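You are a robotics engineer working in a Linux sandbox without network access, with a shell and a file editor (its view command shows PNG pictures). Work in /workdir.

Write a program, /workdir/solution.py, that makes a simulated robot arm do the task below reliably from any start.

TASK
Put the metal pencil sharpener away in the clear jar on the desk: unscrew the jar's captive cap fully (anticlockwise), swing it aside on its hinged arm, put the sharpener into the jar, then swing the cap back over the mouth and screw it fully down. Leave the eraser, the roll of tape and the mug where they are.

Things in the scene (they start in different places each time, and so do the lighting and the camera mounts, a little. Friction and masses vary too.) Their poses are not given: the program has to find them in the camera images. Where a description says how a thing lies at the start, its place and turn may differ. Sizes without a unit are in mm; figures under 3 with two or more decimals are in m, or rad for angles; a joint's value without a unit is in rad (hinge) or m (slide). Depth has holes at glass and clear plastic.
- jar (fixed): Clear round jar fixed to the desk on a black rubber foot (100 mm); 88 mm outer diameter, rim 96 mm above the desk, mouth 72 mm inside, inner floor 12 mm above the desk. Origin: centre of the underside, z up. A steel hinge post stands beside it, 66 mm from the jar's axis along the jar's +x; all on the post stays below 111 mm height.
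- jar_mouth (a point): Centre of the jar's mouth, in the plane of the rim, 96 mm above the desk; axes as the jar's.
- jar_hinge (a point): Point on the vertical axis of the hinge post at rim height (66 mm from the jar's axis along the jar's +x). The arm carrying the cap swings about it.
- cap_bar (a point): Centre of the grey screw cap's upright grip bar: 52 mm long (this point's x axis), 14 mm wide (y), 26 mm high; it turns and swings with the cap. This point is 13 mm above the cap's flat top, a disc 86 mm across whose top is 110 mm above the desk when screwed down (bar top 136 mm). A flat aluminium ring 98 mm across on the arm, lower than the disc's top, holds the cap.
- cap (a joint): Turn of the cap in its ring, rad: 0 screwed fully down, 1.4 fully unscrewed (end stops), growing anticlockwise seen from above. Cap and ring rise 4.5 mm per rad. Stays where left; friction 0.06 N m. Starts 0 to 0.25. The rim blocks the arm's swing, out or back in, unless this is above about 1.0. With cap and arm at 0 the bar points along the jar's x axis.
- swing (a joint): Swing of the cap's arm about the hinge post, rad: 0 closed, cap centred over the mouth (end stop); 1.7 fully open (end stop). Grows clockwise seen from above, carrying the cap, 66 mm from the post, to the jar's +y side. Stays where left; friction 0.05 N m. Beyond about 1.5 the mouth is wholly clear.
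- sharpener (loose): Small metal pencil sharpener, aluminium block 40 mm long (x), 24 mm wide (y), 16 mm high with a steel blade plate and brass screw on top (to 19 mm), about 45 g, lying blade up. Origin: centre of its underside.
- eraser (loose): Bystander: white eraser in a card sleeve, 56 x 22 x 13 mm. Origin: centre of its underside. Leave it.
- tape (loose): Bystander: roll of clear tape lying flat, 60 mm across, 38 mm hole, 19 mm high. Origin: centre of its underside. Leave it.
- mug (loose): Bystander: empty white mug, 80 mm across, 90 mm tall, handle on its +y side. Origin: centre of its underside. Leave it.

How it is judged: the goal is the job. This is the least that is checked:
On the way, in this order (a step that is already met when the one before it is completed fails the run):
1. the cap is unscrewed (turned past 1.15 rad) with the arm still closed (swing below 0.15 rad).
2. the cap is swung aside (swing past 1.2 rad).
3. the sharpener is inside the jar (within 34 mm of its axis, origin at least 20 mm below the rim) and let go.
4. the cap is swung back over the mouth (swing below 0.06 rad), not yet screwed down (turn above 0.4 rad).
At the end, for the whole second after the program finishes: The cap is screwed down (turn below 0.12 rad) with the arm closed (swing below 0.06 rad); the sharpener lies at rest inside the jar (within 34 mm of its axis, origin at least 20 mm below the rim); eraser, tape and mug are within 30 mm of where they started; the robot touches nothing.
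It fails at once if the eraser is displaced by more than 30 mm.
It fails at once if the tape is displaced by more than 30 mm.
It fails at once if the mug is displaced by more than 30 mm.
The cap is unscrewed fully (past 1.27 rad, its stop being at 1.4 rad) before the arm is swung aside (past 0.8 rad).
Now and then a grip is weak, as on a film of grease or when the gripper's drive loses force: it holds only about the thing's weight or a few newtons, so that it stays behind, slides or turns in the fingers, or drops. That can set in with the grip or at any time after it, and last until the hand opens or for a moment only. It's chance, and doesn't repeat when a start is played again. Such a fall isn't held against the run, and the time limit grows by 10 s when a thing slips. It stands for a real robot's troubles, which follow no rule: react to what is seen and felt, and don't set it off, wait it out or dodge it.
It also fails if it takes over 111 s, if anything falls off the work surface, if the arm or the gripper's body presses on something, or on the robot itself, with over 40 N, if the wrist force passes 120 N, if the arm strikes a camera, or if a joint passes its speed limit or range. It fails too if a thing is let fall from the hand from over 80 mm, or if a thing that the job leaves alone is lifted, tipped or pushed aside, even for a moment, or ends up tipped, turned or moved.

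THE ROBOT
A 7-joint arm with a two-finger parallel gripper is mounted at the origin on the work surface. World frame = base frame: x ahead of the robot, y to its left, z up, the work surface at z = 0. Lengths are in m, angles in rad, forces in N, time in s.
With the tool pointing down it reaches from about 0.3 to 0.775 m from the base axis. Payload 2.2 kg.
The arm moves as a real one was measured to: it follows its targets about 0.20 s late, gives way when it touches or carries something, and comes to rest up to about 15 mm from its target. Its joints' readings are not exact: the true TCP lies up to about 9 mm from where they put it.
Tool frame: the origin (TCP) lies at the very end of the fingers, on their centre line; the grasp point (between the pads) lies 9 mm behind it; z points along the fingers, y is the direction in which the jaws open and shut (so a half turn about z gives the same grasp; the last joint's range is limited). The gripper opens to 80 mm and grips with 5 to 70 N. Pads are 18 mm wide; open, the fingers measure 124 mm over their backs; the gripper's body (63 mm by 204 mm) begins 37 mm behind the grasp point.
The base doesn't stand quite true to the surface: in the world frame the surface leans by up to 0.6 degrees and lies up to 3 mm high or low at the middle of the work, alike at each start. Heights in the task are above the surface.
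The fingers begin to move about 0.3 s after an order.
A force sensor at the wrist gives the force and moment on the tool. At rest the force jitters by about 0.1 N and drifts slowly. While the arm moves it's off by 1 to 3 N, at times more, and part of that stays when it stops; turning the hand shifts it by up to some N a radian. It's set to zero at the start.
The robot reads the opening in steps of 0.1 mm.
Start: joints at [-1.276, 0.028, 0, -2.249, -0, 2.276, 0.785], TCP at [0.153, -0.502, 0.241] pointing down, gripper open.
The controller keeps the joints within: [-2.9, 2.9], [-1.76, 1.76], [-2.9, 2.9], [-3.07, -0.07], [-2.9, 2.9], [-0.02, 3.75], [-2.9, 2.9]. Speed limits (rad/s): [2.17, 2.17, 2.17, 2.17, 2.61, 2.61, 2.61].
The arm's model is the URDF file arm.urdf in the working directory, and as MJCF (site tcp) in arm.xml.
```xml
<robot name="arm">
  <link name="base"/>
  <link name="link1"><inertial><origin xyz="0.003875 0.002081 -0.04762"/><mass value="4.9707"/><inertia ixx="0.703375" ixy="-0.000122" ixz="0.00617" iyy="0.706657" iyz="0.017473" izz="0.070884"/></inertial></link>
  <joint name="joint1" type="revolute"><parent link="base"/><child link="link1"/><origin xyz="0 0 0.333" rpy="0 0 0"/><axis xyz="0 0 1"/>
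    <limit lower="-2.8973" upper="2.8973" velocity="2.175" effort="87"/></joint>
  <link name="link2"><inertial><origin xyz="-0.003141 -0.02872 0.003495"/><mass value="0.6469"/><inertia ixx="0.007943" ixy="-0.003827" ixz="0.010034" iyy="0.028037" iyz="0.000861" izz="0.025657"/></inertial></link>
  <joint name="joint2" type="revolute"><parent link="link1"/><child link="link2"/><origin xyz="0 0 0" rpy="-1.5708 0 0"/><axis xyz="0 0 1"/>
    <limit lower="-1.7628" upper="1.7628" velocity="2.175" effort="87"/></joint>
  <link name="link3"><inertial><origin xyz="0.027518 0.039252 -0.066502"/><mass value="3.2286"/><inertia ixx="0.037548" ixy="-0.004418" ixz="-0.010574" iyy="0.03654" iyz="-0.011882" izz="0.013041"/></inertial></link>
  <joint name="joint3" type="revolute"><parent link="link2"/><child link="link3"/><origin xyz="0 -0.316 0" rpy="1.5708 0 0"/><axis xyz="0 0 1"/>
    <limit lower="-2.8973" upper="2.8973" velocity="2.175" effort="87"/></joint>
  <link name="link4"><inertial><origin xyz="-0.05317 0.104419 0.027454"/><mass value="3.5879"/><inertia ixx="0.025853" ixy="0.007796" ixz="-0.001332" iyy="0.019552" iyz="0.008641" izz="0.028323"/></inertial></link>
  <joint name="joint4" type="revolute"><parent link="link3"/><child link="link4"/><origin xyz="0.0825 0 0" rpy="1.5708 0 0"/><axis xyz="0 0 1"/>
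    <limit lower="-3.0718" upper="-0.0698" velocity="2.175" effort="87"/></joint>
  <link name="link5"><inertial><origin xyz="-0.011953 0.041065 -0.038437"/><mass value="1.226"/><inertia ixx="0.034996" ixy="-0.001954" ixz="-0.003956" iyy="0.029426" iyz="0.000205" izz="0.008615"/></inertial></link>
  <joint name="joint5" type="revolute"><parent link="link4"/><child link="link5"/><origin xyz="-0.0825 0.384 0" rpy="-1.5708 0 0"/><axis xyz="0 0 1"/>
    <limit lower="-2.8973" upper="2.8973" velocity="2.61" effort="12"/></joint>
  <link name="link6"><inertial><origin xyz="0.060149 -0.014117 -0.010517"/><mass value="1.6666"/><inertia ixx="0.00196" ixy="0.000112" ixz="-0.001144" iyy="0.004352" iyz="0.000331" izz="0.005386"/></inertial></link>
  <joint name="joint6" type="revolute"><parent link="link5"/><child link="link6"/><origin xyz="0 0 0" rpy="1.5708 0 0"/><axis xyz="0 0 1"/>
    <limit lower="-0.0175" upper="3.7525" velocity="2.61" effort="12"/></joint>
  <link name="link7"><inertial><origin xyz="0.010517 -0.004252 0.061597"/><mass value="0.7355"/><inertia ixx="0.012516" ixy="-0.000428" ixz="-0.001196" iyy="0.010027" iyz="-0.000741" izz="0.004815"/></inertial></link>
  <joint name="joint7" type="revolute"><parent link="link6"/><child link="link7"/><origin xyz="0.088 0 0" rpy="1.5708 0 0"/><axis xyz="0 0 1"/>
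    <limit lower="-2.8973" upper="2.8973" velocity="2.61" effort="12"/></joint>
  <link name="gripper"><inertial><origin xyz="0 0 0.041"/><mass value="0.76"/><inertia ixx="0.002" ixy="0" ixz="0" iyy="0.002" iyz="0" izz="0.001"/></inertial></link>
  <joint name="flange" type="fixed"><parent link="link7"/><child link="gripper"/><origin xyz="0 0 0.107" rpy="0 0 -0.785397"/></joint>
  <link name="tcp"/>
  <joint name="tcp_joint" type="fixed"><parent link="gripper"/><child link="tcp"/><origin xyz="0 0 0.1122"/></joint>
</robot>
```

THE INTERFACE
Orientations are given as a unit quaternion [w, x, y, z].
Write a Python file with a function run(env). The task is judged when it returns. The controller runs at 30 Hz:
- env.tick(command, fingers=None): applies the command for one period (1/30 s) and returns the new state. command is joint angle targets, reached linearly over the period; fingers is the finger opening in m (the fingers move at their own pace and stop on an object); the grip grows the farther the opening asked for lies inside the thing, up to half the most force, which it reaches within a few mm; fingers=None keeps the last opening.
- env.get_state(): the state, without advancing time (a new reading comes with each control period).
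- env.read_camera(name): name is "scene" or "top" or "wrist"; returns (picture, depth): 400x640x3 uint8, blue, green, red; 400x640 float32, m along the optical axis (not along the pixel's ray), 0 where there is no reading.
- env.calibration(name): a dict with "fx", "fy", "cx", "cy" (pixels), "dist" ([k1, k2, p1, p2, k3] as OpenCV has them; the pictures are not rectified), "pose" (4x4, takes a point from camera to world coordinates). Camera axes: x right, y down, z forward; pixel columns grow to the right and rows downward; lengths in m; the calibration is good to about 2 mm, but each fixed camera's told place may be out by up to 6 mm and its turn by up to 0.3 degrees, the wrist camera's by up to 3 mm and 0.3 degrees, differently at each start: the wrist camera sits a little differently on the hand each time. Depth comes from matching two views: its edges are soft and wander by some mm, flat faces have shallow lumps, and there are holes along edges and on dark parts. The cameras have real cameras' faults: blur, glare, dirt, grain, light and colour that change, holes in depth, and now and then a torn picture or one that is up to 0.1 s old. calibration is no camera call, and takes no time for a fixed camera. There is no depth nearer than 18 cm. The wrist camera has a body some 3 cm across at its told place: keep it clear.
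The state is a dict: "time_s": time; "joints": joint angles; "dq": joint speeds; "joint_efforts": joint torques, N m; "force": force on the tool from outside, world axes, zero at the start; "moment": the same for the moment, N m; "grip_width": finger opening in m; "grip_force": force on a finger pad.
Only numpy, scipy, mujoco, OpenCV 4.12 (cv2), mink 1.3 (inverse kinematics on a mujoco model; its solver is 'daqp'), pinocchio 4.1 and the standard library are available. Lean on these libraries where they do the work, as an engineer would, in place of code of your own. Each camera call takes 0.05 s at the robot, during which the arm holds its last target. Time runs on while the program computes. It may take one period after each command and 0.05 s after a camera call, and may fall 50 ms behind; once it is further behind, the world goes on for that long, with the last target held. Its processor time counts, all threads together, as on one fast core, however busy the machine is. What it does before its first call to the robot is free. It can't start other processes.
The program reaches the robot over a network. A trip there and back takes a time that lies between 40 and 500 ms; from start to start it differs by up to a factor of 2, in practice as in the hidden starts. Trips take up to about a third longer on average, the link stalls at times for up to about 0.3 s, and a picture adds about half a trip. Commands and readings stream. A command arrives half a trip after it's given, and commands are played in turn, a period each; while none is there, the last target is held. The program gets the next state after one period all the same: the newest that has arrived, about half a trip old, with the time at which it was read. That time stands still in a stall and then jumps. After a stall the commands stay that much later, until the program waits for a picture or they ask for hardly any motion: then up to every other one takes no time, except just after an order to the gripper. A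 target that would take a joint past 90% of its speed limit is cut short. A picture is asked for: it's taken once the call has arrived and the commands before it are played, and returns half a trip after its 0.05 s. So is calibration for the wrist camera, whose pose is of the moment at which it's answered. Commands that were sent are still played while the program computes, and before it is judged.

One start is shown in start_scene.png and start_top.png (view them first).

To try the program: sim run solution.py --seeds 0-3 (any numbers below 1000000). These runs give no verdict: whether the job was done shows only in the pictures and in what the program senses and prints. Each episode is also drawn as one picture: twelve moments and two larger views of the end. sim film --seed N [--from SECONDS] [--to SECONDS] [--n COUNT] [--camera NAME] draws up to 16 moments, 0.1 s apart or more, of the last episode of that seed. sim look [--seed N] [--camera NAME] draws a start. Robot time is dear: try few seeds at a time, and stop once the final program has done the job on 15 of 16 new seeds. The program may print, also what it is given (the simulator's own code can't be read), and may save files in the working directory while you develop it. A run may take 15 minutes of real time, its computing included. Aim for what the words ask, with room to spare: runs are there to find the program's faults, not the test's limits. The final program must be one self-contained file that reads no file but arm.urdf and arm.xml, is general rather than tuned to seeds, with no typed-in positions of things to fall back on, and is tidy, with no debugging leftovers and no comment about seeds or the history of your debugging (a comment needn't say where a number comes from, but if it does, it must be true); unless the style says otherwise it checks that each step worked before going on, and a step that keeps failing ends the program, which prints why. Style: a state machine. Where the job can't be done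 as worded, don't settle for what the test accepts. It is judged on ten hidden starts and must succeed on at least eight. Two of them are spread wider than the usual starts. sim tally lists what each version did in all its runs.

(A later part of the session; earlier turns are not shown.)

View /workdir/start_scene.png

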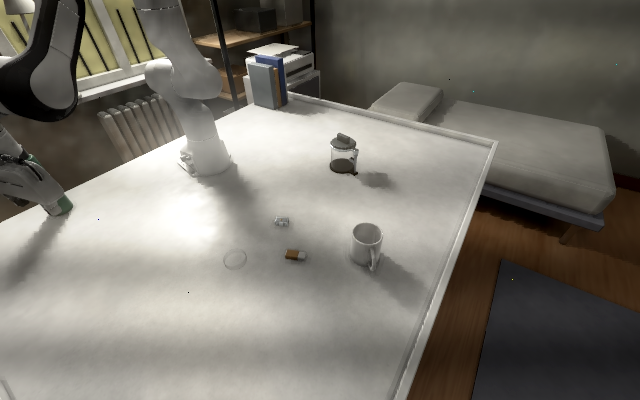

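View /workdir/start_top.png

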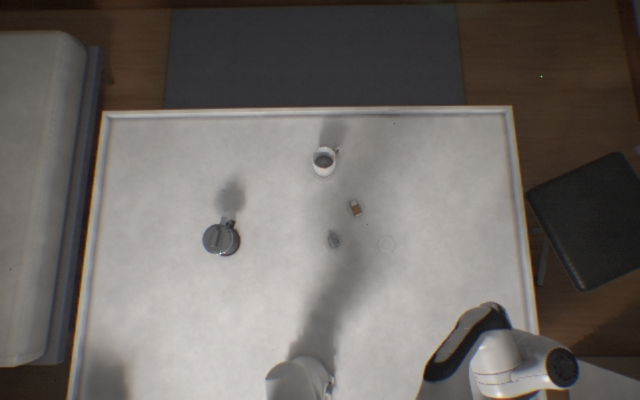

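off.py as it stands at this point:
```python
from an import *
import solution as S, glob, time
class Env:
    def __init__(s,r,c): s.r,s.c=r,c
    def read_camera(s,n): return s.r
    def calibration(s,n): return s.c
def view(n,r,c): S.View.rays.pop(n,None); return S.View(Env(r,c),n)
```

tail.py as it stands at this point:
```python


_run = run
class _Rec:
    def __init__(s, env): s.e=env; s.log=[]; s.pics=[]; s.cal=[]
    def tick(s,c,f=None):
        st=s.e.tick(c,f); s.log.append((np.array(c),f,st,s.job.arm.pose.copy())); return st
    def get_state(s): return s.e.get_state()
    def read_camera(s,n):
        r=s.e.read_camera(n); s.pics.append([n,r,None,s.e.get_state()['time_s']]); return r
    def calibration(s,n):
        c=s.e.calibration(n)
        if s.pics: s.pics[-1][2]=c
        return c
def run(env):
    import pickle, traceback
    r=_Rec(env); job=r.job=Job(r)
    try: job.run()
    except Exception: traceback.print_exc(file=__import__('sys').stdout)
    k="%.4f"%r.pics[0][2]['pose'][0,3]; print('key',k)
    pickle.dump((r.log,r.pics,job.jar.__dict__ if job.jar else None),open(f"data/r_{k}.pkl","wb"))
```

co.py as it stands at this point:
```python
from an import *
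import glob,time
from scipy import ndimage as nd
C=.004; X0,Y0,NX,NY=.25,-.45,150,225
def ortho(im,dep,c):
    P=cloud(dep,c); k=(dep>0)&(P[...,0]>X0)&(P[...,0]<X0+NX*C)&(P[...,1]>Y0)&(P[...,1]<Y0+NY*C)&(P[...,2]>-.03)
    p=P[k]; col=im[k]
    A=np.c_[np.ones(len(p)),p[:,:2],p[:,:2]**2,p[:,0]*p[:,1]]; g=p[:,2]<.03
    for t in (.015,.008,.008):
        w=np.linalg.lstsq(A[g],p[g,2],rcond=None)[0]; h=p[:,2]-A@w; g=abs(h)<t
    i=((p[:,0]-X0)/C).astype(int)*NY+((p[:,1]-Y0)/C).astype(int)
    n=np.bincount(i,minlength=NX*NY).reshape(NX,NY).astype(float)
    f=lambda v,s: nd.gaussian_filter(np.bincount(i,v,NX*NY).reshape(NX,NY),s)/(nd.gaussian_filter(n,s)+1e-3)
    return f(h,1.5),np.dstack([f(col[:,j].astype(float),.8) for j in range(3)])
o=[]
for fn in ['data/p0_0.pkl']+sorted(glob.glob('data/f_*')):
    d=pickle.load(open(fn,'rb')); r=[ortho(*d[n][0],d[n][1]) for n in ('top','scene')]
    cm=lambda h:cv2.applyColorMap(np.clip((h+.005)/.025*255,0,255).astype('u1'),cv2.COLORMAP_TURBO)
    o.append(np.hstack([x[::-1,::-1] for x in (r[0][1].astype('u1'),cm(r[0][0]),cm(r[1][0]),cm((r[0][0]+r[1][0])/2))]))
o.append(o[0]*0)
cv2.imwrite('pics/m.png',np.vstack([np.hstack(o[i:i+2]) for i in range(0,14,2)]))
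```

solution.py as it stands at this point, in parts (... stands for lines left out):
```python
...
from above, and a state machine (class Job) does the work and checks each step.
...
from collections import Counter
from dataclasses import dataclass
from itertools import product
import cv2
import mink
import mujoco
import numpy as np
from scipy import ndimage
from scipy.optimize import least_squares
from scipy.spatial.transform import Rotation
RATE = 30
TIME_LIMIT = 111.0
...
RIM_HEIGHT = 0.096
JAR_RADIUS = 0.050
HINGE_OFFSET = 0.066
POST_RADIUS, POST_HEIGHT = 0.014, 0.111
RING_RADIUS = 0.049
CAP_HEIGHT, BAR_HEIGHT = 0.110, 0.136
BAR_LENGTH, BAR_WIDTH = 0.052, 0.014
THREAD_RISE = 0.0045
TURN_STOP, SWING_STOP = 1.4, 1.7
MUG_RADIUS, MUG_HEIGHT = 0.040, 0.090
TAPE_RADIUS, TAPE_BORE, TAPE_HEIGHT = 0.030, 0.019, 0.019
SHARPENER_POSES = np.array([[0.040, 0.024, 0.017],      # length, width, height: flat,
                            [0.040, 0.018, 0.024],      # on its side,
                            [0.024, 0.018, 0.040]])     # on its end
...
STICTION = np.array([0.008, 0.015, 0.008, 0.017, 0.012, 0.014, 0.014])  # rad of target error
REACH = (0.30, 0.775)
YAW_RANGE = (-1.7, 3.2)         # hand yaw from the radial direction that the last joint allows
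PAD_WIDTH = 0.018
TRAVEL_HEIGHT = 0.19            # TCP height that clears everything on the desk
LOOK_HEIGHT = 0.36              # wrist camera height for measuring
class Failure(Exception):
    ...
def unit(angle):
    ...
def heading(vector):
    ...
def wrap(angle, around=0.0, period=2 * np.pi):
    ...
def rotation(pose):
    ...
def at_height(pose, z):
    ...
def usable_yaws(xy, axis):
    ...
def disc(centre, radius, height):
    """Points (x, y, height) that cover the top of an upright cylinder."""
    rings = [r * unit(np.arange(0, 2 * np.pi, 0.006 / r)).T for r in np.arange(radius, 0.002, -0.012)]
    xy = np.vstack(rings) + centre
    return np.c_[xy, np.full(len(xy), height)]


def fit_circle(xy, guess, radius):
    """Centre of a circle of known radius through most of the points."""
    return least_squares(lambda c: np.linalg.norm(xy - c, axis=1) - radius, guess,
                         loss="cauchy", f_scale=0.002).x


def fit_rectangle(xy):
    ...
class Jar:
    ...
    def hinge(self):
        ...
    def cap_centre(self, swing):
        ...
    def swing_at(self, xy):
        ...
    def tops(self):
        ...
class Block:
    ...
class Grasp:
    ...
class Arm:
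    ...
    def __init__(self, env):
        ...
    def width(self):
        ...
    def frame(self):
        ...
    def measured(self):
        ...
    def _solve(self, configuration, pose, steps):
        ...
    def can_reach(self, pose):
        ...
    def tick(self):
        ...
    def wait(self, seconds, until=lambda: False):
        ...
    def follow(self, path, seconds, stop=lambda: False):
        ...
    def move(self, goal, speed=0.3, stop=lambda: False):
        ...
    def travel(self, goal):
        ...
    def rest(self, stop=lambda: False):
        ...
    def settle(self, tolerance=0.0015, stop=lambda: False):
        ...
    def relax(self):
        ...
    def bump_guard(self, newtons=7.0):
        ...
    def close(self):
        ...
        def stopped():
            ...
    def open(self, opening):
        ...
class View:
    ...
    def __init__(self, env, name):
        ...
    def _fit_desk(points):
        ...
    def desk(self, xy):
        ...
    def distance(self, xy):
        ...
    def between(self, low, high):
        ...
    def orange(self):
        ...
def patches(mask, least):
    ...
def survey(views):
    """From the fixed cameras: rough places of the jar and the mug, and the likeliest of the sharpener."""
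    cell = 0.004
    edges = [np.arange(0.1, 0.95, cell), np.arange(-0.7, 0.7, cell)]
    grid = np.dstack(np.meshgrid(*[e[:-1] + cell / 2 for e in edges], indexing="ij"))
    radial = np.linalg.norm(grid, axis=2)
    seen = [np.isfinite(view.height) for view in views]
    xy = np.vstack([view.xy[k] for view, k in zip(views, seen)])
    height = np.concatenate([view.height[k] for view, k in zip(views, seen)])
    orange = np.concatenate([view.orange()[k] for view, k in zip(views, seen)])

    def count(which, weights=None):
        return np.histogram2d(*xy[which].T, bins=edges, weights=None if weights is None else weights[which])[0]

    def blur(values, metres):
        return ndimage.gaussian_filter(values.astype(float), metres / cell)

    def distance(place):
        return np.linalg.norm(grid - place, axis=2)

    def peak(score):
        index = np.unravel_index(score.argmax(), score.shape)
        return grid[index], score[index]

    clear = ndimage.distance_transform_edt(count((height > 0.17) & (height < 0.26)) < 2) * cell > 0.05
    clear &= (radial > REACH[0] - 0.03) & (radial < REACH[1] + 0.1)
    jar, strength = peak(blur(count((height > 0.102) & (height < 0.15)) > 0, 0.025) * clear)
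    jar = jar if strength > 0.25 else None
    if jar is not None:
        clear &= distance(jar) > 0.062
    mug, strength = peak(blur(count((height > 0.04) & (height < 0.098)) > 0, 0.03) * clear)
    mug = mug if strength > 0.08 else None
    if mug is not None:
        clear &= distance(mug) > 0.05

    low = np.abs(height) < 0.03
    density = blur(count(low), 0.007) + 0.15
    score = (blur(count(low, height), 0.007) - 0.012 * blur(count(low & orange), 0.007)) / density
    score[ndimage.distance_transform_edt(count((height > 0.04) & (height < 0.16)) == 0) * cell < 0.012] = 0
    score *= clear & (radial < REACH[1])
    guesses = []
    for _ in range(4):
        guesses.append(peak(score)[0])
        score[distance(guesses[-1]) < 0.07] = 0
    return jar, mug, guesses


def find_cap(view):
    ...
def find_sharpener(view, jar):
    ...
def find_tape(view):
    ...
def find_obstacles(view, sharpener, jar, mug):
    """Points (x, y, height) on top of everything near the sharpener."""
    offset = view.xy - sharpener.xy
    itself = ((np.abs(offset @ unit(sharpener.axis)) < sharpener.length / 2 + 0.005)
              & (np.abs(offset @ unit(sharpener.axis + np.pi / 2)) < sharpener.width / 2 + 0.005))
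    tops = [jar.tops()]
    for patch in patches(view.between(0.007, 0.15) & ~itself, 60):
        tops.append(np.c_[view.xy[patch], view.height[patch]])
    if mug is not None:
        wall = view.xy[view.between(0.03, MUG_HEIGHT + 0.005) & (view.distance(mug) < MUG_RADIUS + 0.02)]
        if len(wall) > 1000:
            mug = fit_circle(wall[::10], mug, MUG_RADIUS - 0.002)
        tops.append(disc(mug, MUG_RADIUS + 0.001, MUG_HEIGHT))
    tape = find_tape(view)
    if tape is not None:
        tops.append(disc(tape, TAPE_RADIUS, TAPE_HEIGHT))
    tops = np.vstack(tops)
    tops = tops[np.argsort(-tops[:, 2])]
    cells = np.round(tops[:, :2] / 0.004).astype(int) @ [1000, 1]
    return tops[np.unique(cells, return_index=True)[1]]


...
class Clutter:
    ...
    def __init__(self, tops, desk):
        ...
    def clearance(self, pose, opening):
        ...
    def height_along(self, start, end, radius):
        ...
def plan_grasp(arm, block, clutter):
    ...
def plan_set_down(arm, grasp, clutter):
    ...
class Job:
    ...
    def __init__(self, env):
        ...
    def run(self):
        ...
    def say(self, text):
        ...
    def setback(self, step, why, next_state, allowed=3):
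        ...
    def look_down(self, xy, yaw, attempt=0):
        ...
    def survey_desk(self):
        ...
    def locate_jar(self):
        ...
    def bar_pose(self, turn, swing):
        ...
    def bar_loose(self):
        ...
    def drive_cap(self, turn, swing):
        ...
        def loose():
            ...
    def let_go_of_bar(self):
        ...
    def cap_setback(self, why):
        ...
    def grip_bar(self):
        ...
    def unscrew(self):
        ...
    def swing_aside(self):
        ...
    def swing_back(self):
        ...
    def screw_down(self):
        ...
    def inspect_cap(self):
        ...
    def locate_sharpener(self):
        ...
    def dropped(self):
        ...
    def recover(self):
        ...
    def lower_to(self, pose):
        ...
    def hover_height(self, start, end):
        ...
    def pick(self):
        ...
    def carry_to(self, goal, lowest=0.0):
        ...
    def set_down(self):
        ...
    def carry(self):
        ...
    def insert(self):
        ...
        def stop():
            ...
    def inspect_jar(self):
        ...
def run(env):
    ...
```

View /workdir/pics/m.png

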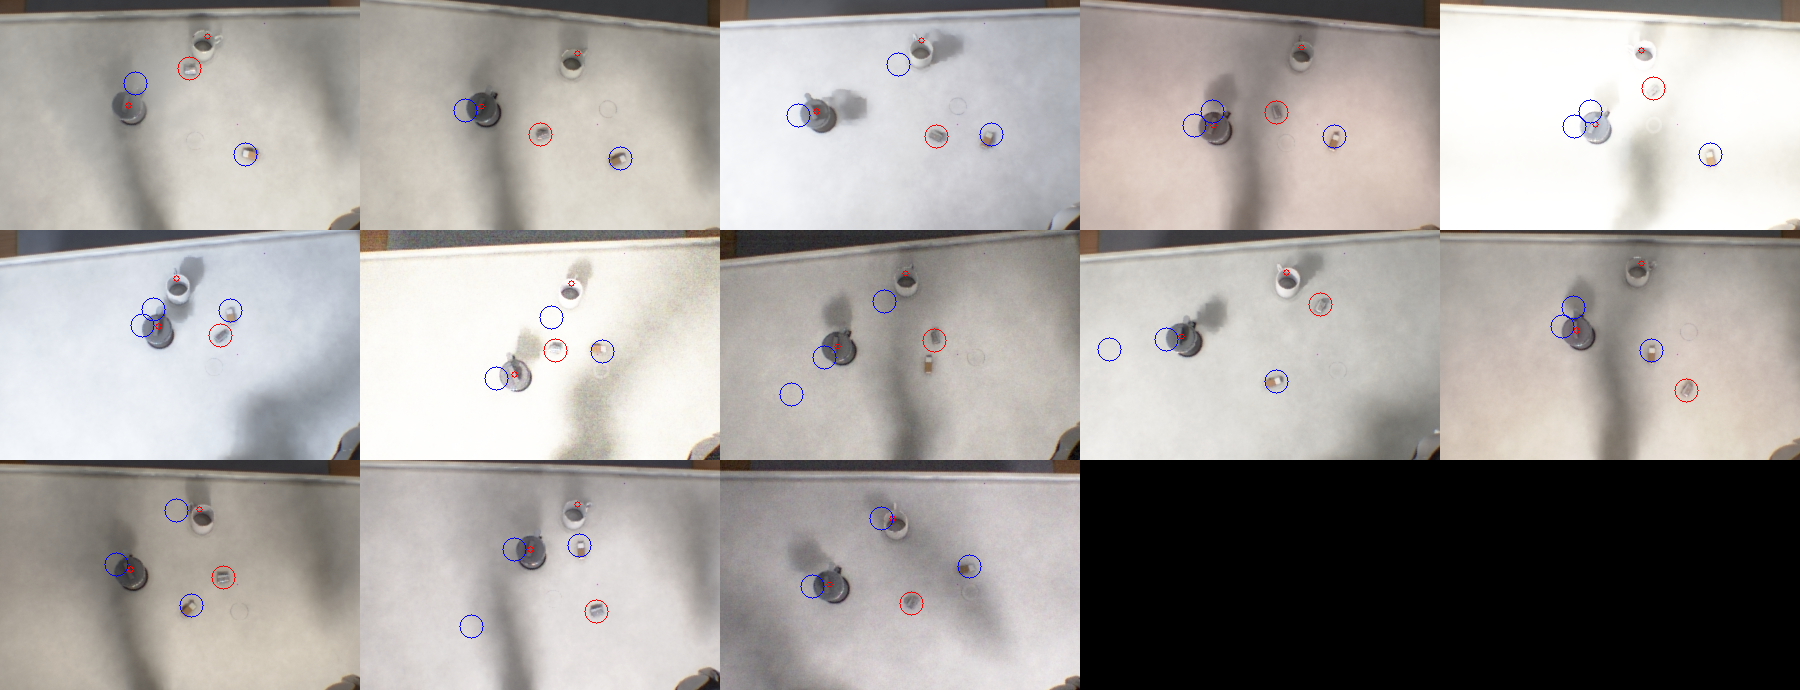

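```bash
cd /workdir; python - <<'E'
s=open('solution.py').read()
s=s.replace("""    if mug is not None:
        clear &= distance(mug) > 0.05
""","""    if mug is not None:
        wall = xy[(height > 0.04) & (height < 0.098) & (np.linalg.norm(xy - mug, axis=1) < MUG_RADIUS + 0.025)]
        mug = fit_circle(wall, mug, MUG_RADIUS - 0.002, spread=0.008)
        clear &= distance(mug) > 0.05
""")
s=s.replace("def fit_circle(xy, guess, radius):","def fit_circle(xy, guess, radius, spread=0.002):").replace("f_scale=0.002","f_scale=spread")
open('solution.py','w').write(s)
E
cat > go.sh <<'E'
cat solution.py tail.py > dev.py; sim run dev.py --seeds $1
E
cat > tr.py <<'E'
from off import *
import sys
log,pics,jar=pickle.load(open(f'data/r_{sys.argv[1]}.pkl','rb'))
a,b,st=float(sys.argv[2]),float(sys.argv[3]),int(sys.argv[4])
for i,(c,f,s,p) in enumerate(log):
    if i%st==0 and a<=s['time_s']<=b:
        T=fk(s['joints']); print("%.2f"%s['time_s'],p.round(3),((T[:3,3]-p[:3])*1e3).round(1),"%.3f"%S.wrap(S.heading(T[:,0])-p[3]),s['force'].round(1),"%.2f"%s['moment'][2],"%.1f %.1f"%(s['grip_width']*1e3,s['grip_force']))
E
cat > pv.py <<'E'
from off import *
import sys
o=[]
for k in sys.argv[1:]:
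  log,pics,jar=pickle.load(open(f'data/r_{k}.pkl','rb'))
  for n,r,c,t in pics:
    if n=='wrist':
        v=view(n,r,c); h=np.nan_to_num(v.height); x=cv2.applyColorMap((np.sqrt(np.clip(h/.15,0,1))*255).astype('u1'),cv2.COLORMAP_TURBO); x[r[1]==0]=0
        im=np.hstack([r[0],x]); cv2.putText(im,f"{k} {t:.1f}",(10,30),0,1,(0,0,255),2); o.append(cv2.resize(im,None,fx=.5,fy=.5,interpolation=cv2.INTER_AREA))
while len(o)%3: o.append(o[0]*0)
cv2.imwrite('pics/m.png',np.vstack([np.hstack(o[i:i+3]) for i in range(0,len(o),3)]))
E
sh go.sh 1
```

```text
seed 1: ran (44.22 s, 0.09 s of it while the program computed)
  peaks (forces smoothed over 0.04 s; joint_speed as a share of its limit): {'wrist_N': 19.88, 'joint_speed': 0.58}
  printed:
       0.0 s  survey_desk
       0.0 s  locate_jar
       4.2 s    jar at [0.5537 0.2444], yaw 0.424, desk 0.0027, cap turn 0.092
       4.2 s  grip_bar
      10.5 s    the fingers met something on the way to the bar
      10.5 s  inspect_cap
      12.5 s    seen turn 0.060, swing 0.006 (array([0.55355778, 0.24476084]), np.float64(0.4775120738546915), np.float64(0.1391483317033922), np.float64(0.41620333028086365)) 0.0660
      12.5 s    the cap is not yet where it should be
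      12.5 s  grip_bar
      16.9 s    the fingers met something on the way to the bar
      16.9 s  inspect_cap
      18.9 s    seen turn 0.075, swing 0.047 (array([0.5526731 , 0.24729735]), np.float64(0.4525385803380961), np.float64(0.13918483640731685), np.float64(0.3726786624945263)) 0.0658
      18.9 s    the cap is not yet where it should be
      18.9 s  grip_bar
      23.4 s    the fingers met something on the way to the bar
      23.4 s  inspect_cap
      25.4 s    seen turn 0.094, swing 0.048 (array([0.55276634, 0.24741453]), np.float64(0.46992026711422985), np.float64(0.1392493614213054), np.float64(0.37050668019963784)) 0.0657
      25.4 s    the cap is not yet where it should be
      25.4 s  grip_bar
      29.8 s    the fingers met something on the way to the bar
      29.8 s  inspect_cap
      31.9 s    seen turn 0.100, swing 0.047 (array([0.55279081, 0.24737151]), np.float64(0.4765233752999996), np.float64(0.1392676473247247), np.float64(0.36957928225124836)) 0.0657
      31.9 s    the cap is not yet where it should be
      31.9 s  grip_bar
      36.3 s    the fingers met something on the way to the bar
      36.3 s  inspect_cap
      38.3 s    seen turn 0.101, swing 0.051 (array([0.55270655, 0.24758969]), np.float64(0.4736106427262663), np.float64(0.13933102275921574), np.float64(0.3671246459659636)) 0.0657
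      38.3 s    the cap is not yet where it should be
      38.3 s  grip_bar
    Traceback (most recent call last):
      File "/workdir/dev.py", line 869, in run
        try: job.run()
             ~~~~~~~^^
      File "/workdir/dev.py", line 572, in run
        state = state()
      File "/workdir/dev.py", line 673, in grip_bar
        return self.cap_setback("the fingers met something on the way to the bar")
               ~~~~~~~~~~~~~~~~^^^^^^^^^^^^^^^^^^^^^^^^^^^^^^^^^^^^^^^^^^^^^^^^^^^
      File "/workdir/dev.py", line 661, in cap_setback
        return self.setback("cap", why, self.inspect_cap, allowed=5)
               ~~~~~~~~~~~~^^^^^^^^^^^^^^^^^^^^^^^^^^^^^^^^^^^^^^^^^
      File "/workdir/dev.py", line 582, in setback
        raise Failure(f"{why} ({self.setbacks[step]} failures of step '{step}')")
    program.Failure: the fingers met something on the way to the bar (6 failures of step 'cap')
    key 0.3269
seed 1 drawn, picture: /workdir/pics/film_15_1.png
1 run
```

```bash
cd /workdir; python tr.py 0.3269 3.5 11.5 4; python pv.py 0.3269; wc -l solution.py
```

View /workdir/pics/film_15_1.png

```text
3.58 [0.511 0.242 0.249 0.421 0.337] [-16.  -18.9   3.9] -0.049 [-0.8  7.2  0.1] 0.16 80.5 0.0
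3.72 [0.511 0.242 0.249 0.421 0.337] [-6.8 -3.6  1.9] -0.014 [-0.3  7.9  1.3] 0.16 80.5 0.0
3.85 [0.511 0.242 0.249 0.421 0.337] [-1.3  2.9  0.1] 0.002 [-0.4  8.   0.9] 0.15 80.5 0.0
3.98 [0.511 0.242 0.249 0.421 0.337] [ 1.2  3.4 -0.7] 0.006 [-0.8  7.5  1.3] 0.14 80.5 0.0
4.12 [0.511 0.242 0.249 0.421 0.337] [ 1.9  3.  -0.5] 0.007 [-0.7  7.3  1.4] 0.13 80.5 0.0
4.70 [0.513 0.242 0.246 0.423 0.327] [0.8 2.9 1.9] 0.005 [-1.1  7.3  1.3] 0.14 80.5 0.0
4.83 [0.521 0.243 0.231 0.441 0.264] [-7.1  2.5 17.4] -0.013 [-1.   7.4  1.3] 0.13 80.5 0.0
4.97 [0.533 0.243 0.207 0.469 0.168] [-19.4   1.1  39.6] -0.042 [-1.4  7.3  2.1] 0.16 80.5 0.0
5.10 [0.545 0.244 0.184 0.496 0.073] [-31.4  -5.2  54.4] -0.067 [-1.4  7.5  1.6] 0.13 80.4 0.0
5.23 [0.553 0.244 0.168 0.514 0.009] [-34.9 -10.1  54.8] -0.068 [-0.5  8.4  0.9] 0.13 70.5 0.0
5.37 [0.554 0.244 0.166 0.516 0.   ] [-26.4 -11.5  36.9] -0.041 [-0.5  7.2  0.5] 0.14 57.3 0.0
5.50 [0.554 0.244 0.166 0.516 0.   ] [-14.6 -10.2  15.3] -0.017 [0.4 7.5 0.1] 0.14 46.5 0.0
5.63 [0.554 0.244 0.166 0.516 0.   ] [-4.4 -7.7 -1.2] -0.006 [ 1.4  9.1 -0.7] 0.14 45.1 0.0
5.77 [0.554 0.244 0.166 0.516 0.   ] [ 0.5 -5.9 -8.2] -0.003 [ 0.5  8.6 -0.7] 0.13 45.0 0.0
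5.90 [0.554 0.244 0.166 0.516 0.   ] [ 2.2 -5.1 -7.9] -0.002 [-0.2  8.3  0.1] 0.13 45.0 0.0
6.03 [0.554 0.244 0.166 0.516 0.   ] [ 3.1 -4.7 -6.6] -0.002 [0.2 7.9 0.3] 0.13 45.0 0.0
6.17 [0.554 0.244 0.166 0.516 0.   ] [ 2.8 -2.9 -6.1] 0.001 [ 0.2  7.8 -0.3] 0.14 45.0 0.0
6.30 [0.554 0.244 0.166 0.516 0.   ] [ 3.5  2.  -3.5] 0.004 [ 0.3  8.2 -0.6] 0.14 45.0 0.0
6.43 [0.554 0.244 0.166 0.516 0.   ] [5.4 6.6 1.7] 0.007 [0.7 8.9 0.2] 0.14 45.0 0.0
6.57 [0.554 0.244 0.166 0.516 0.   ] [6.2 9.3 8.2] 0.008 [0.  8.6 0.3] 0.13 45.0 0.0
6.70 [0.554 0.244 0.166 0.516 0.   ] [ 5.7 10.9 12.8] 0.008 [-0.4  7.6  0.6] 0.14 45.0 0.0
6.83 [0.554 0.244 0.166 0.516 0.   ] [ 4.6 10.6 13.7] 0.006 [ 0.1  8.7 -0.6] 0.14 45.0 0.0
6.97 [0.554 0.244 0.166 0.516 0.   ] [ 2.2  5.8 10.7] 0.000 [-0.3  8.9  1.1] 0.13 45.0 0.0
7.10 [0.554 0.244 0.166 0.516 0.   ] [-2.  -1.8  4.3] -0.007 [0.1 8.5 0.2] 0.13 45.0 0.0
7.23 [0.554 0.244 0.166 0.516 0.   ] [-6.8 -7.5 -2.5] -0.012 [ 0.3  7.6 -0.8] 0.14 45.0 0.0
7.37 [0.554 0.244 0.166 0.516 0.   ] [ -9.9 -10.4  -8.6] -0.013 [-0.2  7.9  0.2] 0.13 45.0 0.0
7.50 [0.554 0.244 0.166 0.516 0.   ] [-11.1 -11.9 -13.6] -0.014 [0.4 8.1 0.3] 0.13 45.0 0.0
7.63 [0.554 0.244 0.166 0.516 0.   ] [-11.1 -12.2 -17.2] -0.012 [ 0.4  8.2 -0.5] 0.13 45.0 0.0
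7.77 [0.554 0.244 0.162 0.516 0.   ] [ -9.4  -9.1 -12.8] -0.005 [ 0.3  7.3 -0.1] 0.13 45.0 0.0
7.90 [0.554 0.244 0.153 0.516 0.   ] [-4.6 -2.4  2. ] 0.002 [-0.2  8.3 -0. ] 0.14 45.0 0.0
8.03 [0.554 0.244 0.141 0.516 0.   ] [-1.2  1.5 18.3] 0.006 [-0.   8.4  0.6] 0.14 45.0 0.0
8.17 [0.554 0.244 0.129 0.516 0.   ] [-4.1  0.3 23. ] 0.006 [0.5 8.  0.4] 0.13 45.0 0.0
8.30 [0.554 0.244 0.122 0.516 0.   ] [-7.1 -1.  16.4] 0.007 [-0.4  9.   0.7] 0.13 45.0 0.0
8.43 [0.554 0.244 0.121 0.516 0.   ] [-8.3 -1.6  3.3] 0.006 [ 0.4  8.5 -0.2] 0.13 45.0 0.0
8.57 [0.554 0.244 0.121 0.516 0.   ] [-8.6 -1.7 -7.8] 0.006 [ 0.3  8.4 -0.8] 0.13 45.0 0.0
8.70 [0.554 0.244 0.121 0.516 0.   ] [-8.  -1.5 -9.5] 0.006 [0.2 8.4 0.1] 0.12 45.0 0.2
8.83 [0.554 0.244 0.121 0.516 0.   ] [-8.  -1.5 -9.8] 0.006 [-1.   7.5  3.5] 0.09 45.0 1.5
8.97 [0.554 0.244 0.121 0.516 0.   ] [-8.  -1.5 -9.8] 0.006 [-0.9  7.4  3.6] 0.10 45.0 1.8
9.10 [0.554 0.244 0.121 0.516 0.   ] [-7.5 -1.4 -9.5] 0.006 [-1.1  7.6  0.5] 0.10 45.0 0.4
9.23 [0.554 0.244 0.121 0.516 0.   ] [-2.7  0.6 -6.6] 0.006 [0.3 8.2 0. ] 0.13 45.0 0.0
9.37 [0.554 0.244 0.121 0.516 0.   ] [4.6 3.3 0.4] 0.005 [ 0.1  7.6 -0.1] 0.13 45.0 0.0
9.50 [0.554 0.244 0.121 0.516 0.   ] [12.   5.5 10.1] 0.004 [ 0.2  8.3 -0.2] 0.13 45.0 0.0
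9.63 [0.554 0.244 0.121 0.516 0.   ] [16.2  6.3 18. ] 0.002 [0.1 8.1 0.7] 0.13 45.0 0.0
9.77 [0.554 0.244 0.121 0.516 0.   ] [17.2  5.9 20.5] 0.001 [0.2 8.2 0.9] 0.14 45.0 0.0
9.90 [0.554 0.244 0.121 0.516 0.   ] [16.1  5.1 19.8] 0.000 [0.1 8.  0.4] 0.14 45.0 0.0
10.03 [0.554 0.244 0.121 0.516 0.   ] [11.3  3.  16.5] 0.000 [0.9 8.2 0.7] 0.14 45.0 0.0
10.16 [0.554 0.244 0.121 0.516 0.   ] [ 2.1 -1.   7.9] 0.000 [-0.1  8.1  1.1] 0.13 45.0 0.0
10.30 [0.554 0.244 0.121 0.516 0.   ] [-7.5 -5.1 -4.7] 0.001 [ 1.4  7.2 -0. ] 0.14 45.0 0.0
10.43 [ 0.543  0.239  0.111  0.518 -0.034] [-0.2 -0.   0.3] 0.000 [1.6 8.  2.4] 0.14 45.0 0.5
10.57 [ 0.543  0.239  0.118  0.518 -0.034] [-0.4  0.2 -7.3] 0.001 [1.5 6.3 6.2] 0.12 45.0 3.2
10.70 [ 0.543  0.239  0.143  0.518 -0.034] [ -0.3   0.2 -31.9] 0.001 [0.6 7.4 4.1] 0.12 45.0 1.9
10.83 [ 0.543  0.239  0.172  0.518 -0.034] [ -0.    0.5 -59.1] 0.001 [ 0.1  8.6 -0.8] 0.13 45.0 0.0
10.97 [ 0.543  0.239  0.189  0.518 -0.034] [  2.9   2.5 -64.7] 0.002 [ 0.3  8.4 -0.5] 0.14 45.0 0.0
11.10 [ 0.542  0.239  0.193  0.513 -0.015] [  8.5   4.9 -40.3] 0.008 [0.1 8.2 0.2] 0.13 45.0 0.0
11.23 [0.536 0.239 0.204 0.493 0.055] [ 14.9   5.3 -20.6] 0.028 [0.5 9.2 1.7] 0.13 45.0 0.0
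11.37 [0.529 0.24  0.219 0.467 0.151] [ 20.3   3.9 -21.8] 0.050 [1.  8.6 1.7] 0.13 45.0 0.0
11.50 [0.522 0.24  0.235 0.44  0.248] [ 24.1   2.5 -37. ] 0.062 [ 0.5  8.  -0.6] 0.14 45.0 0.0
851 solution.py
```

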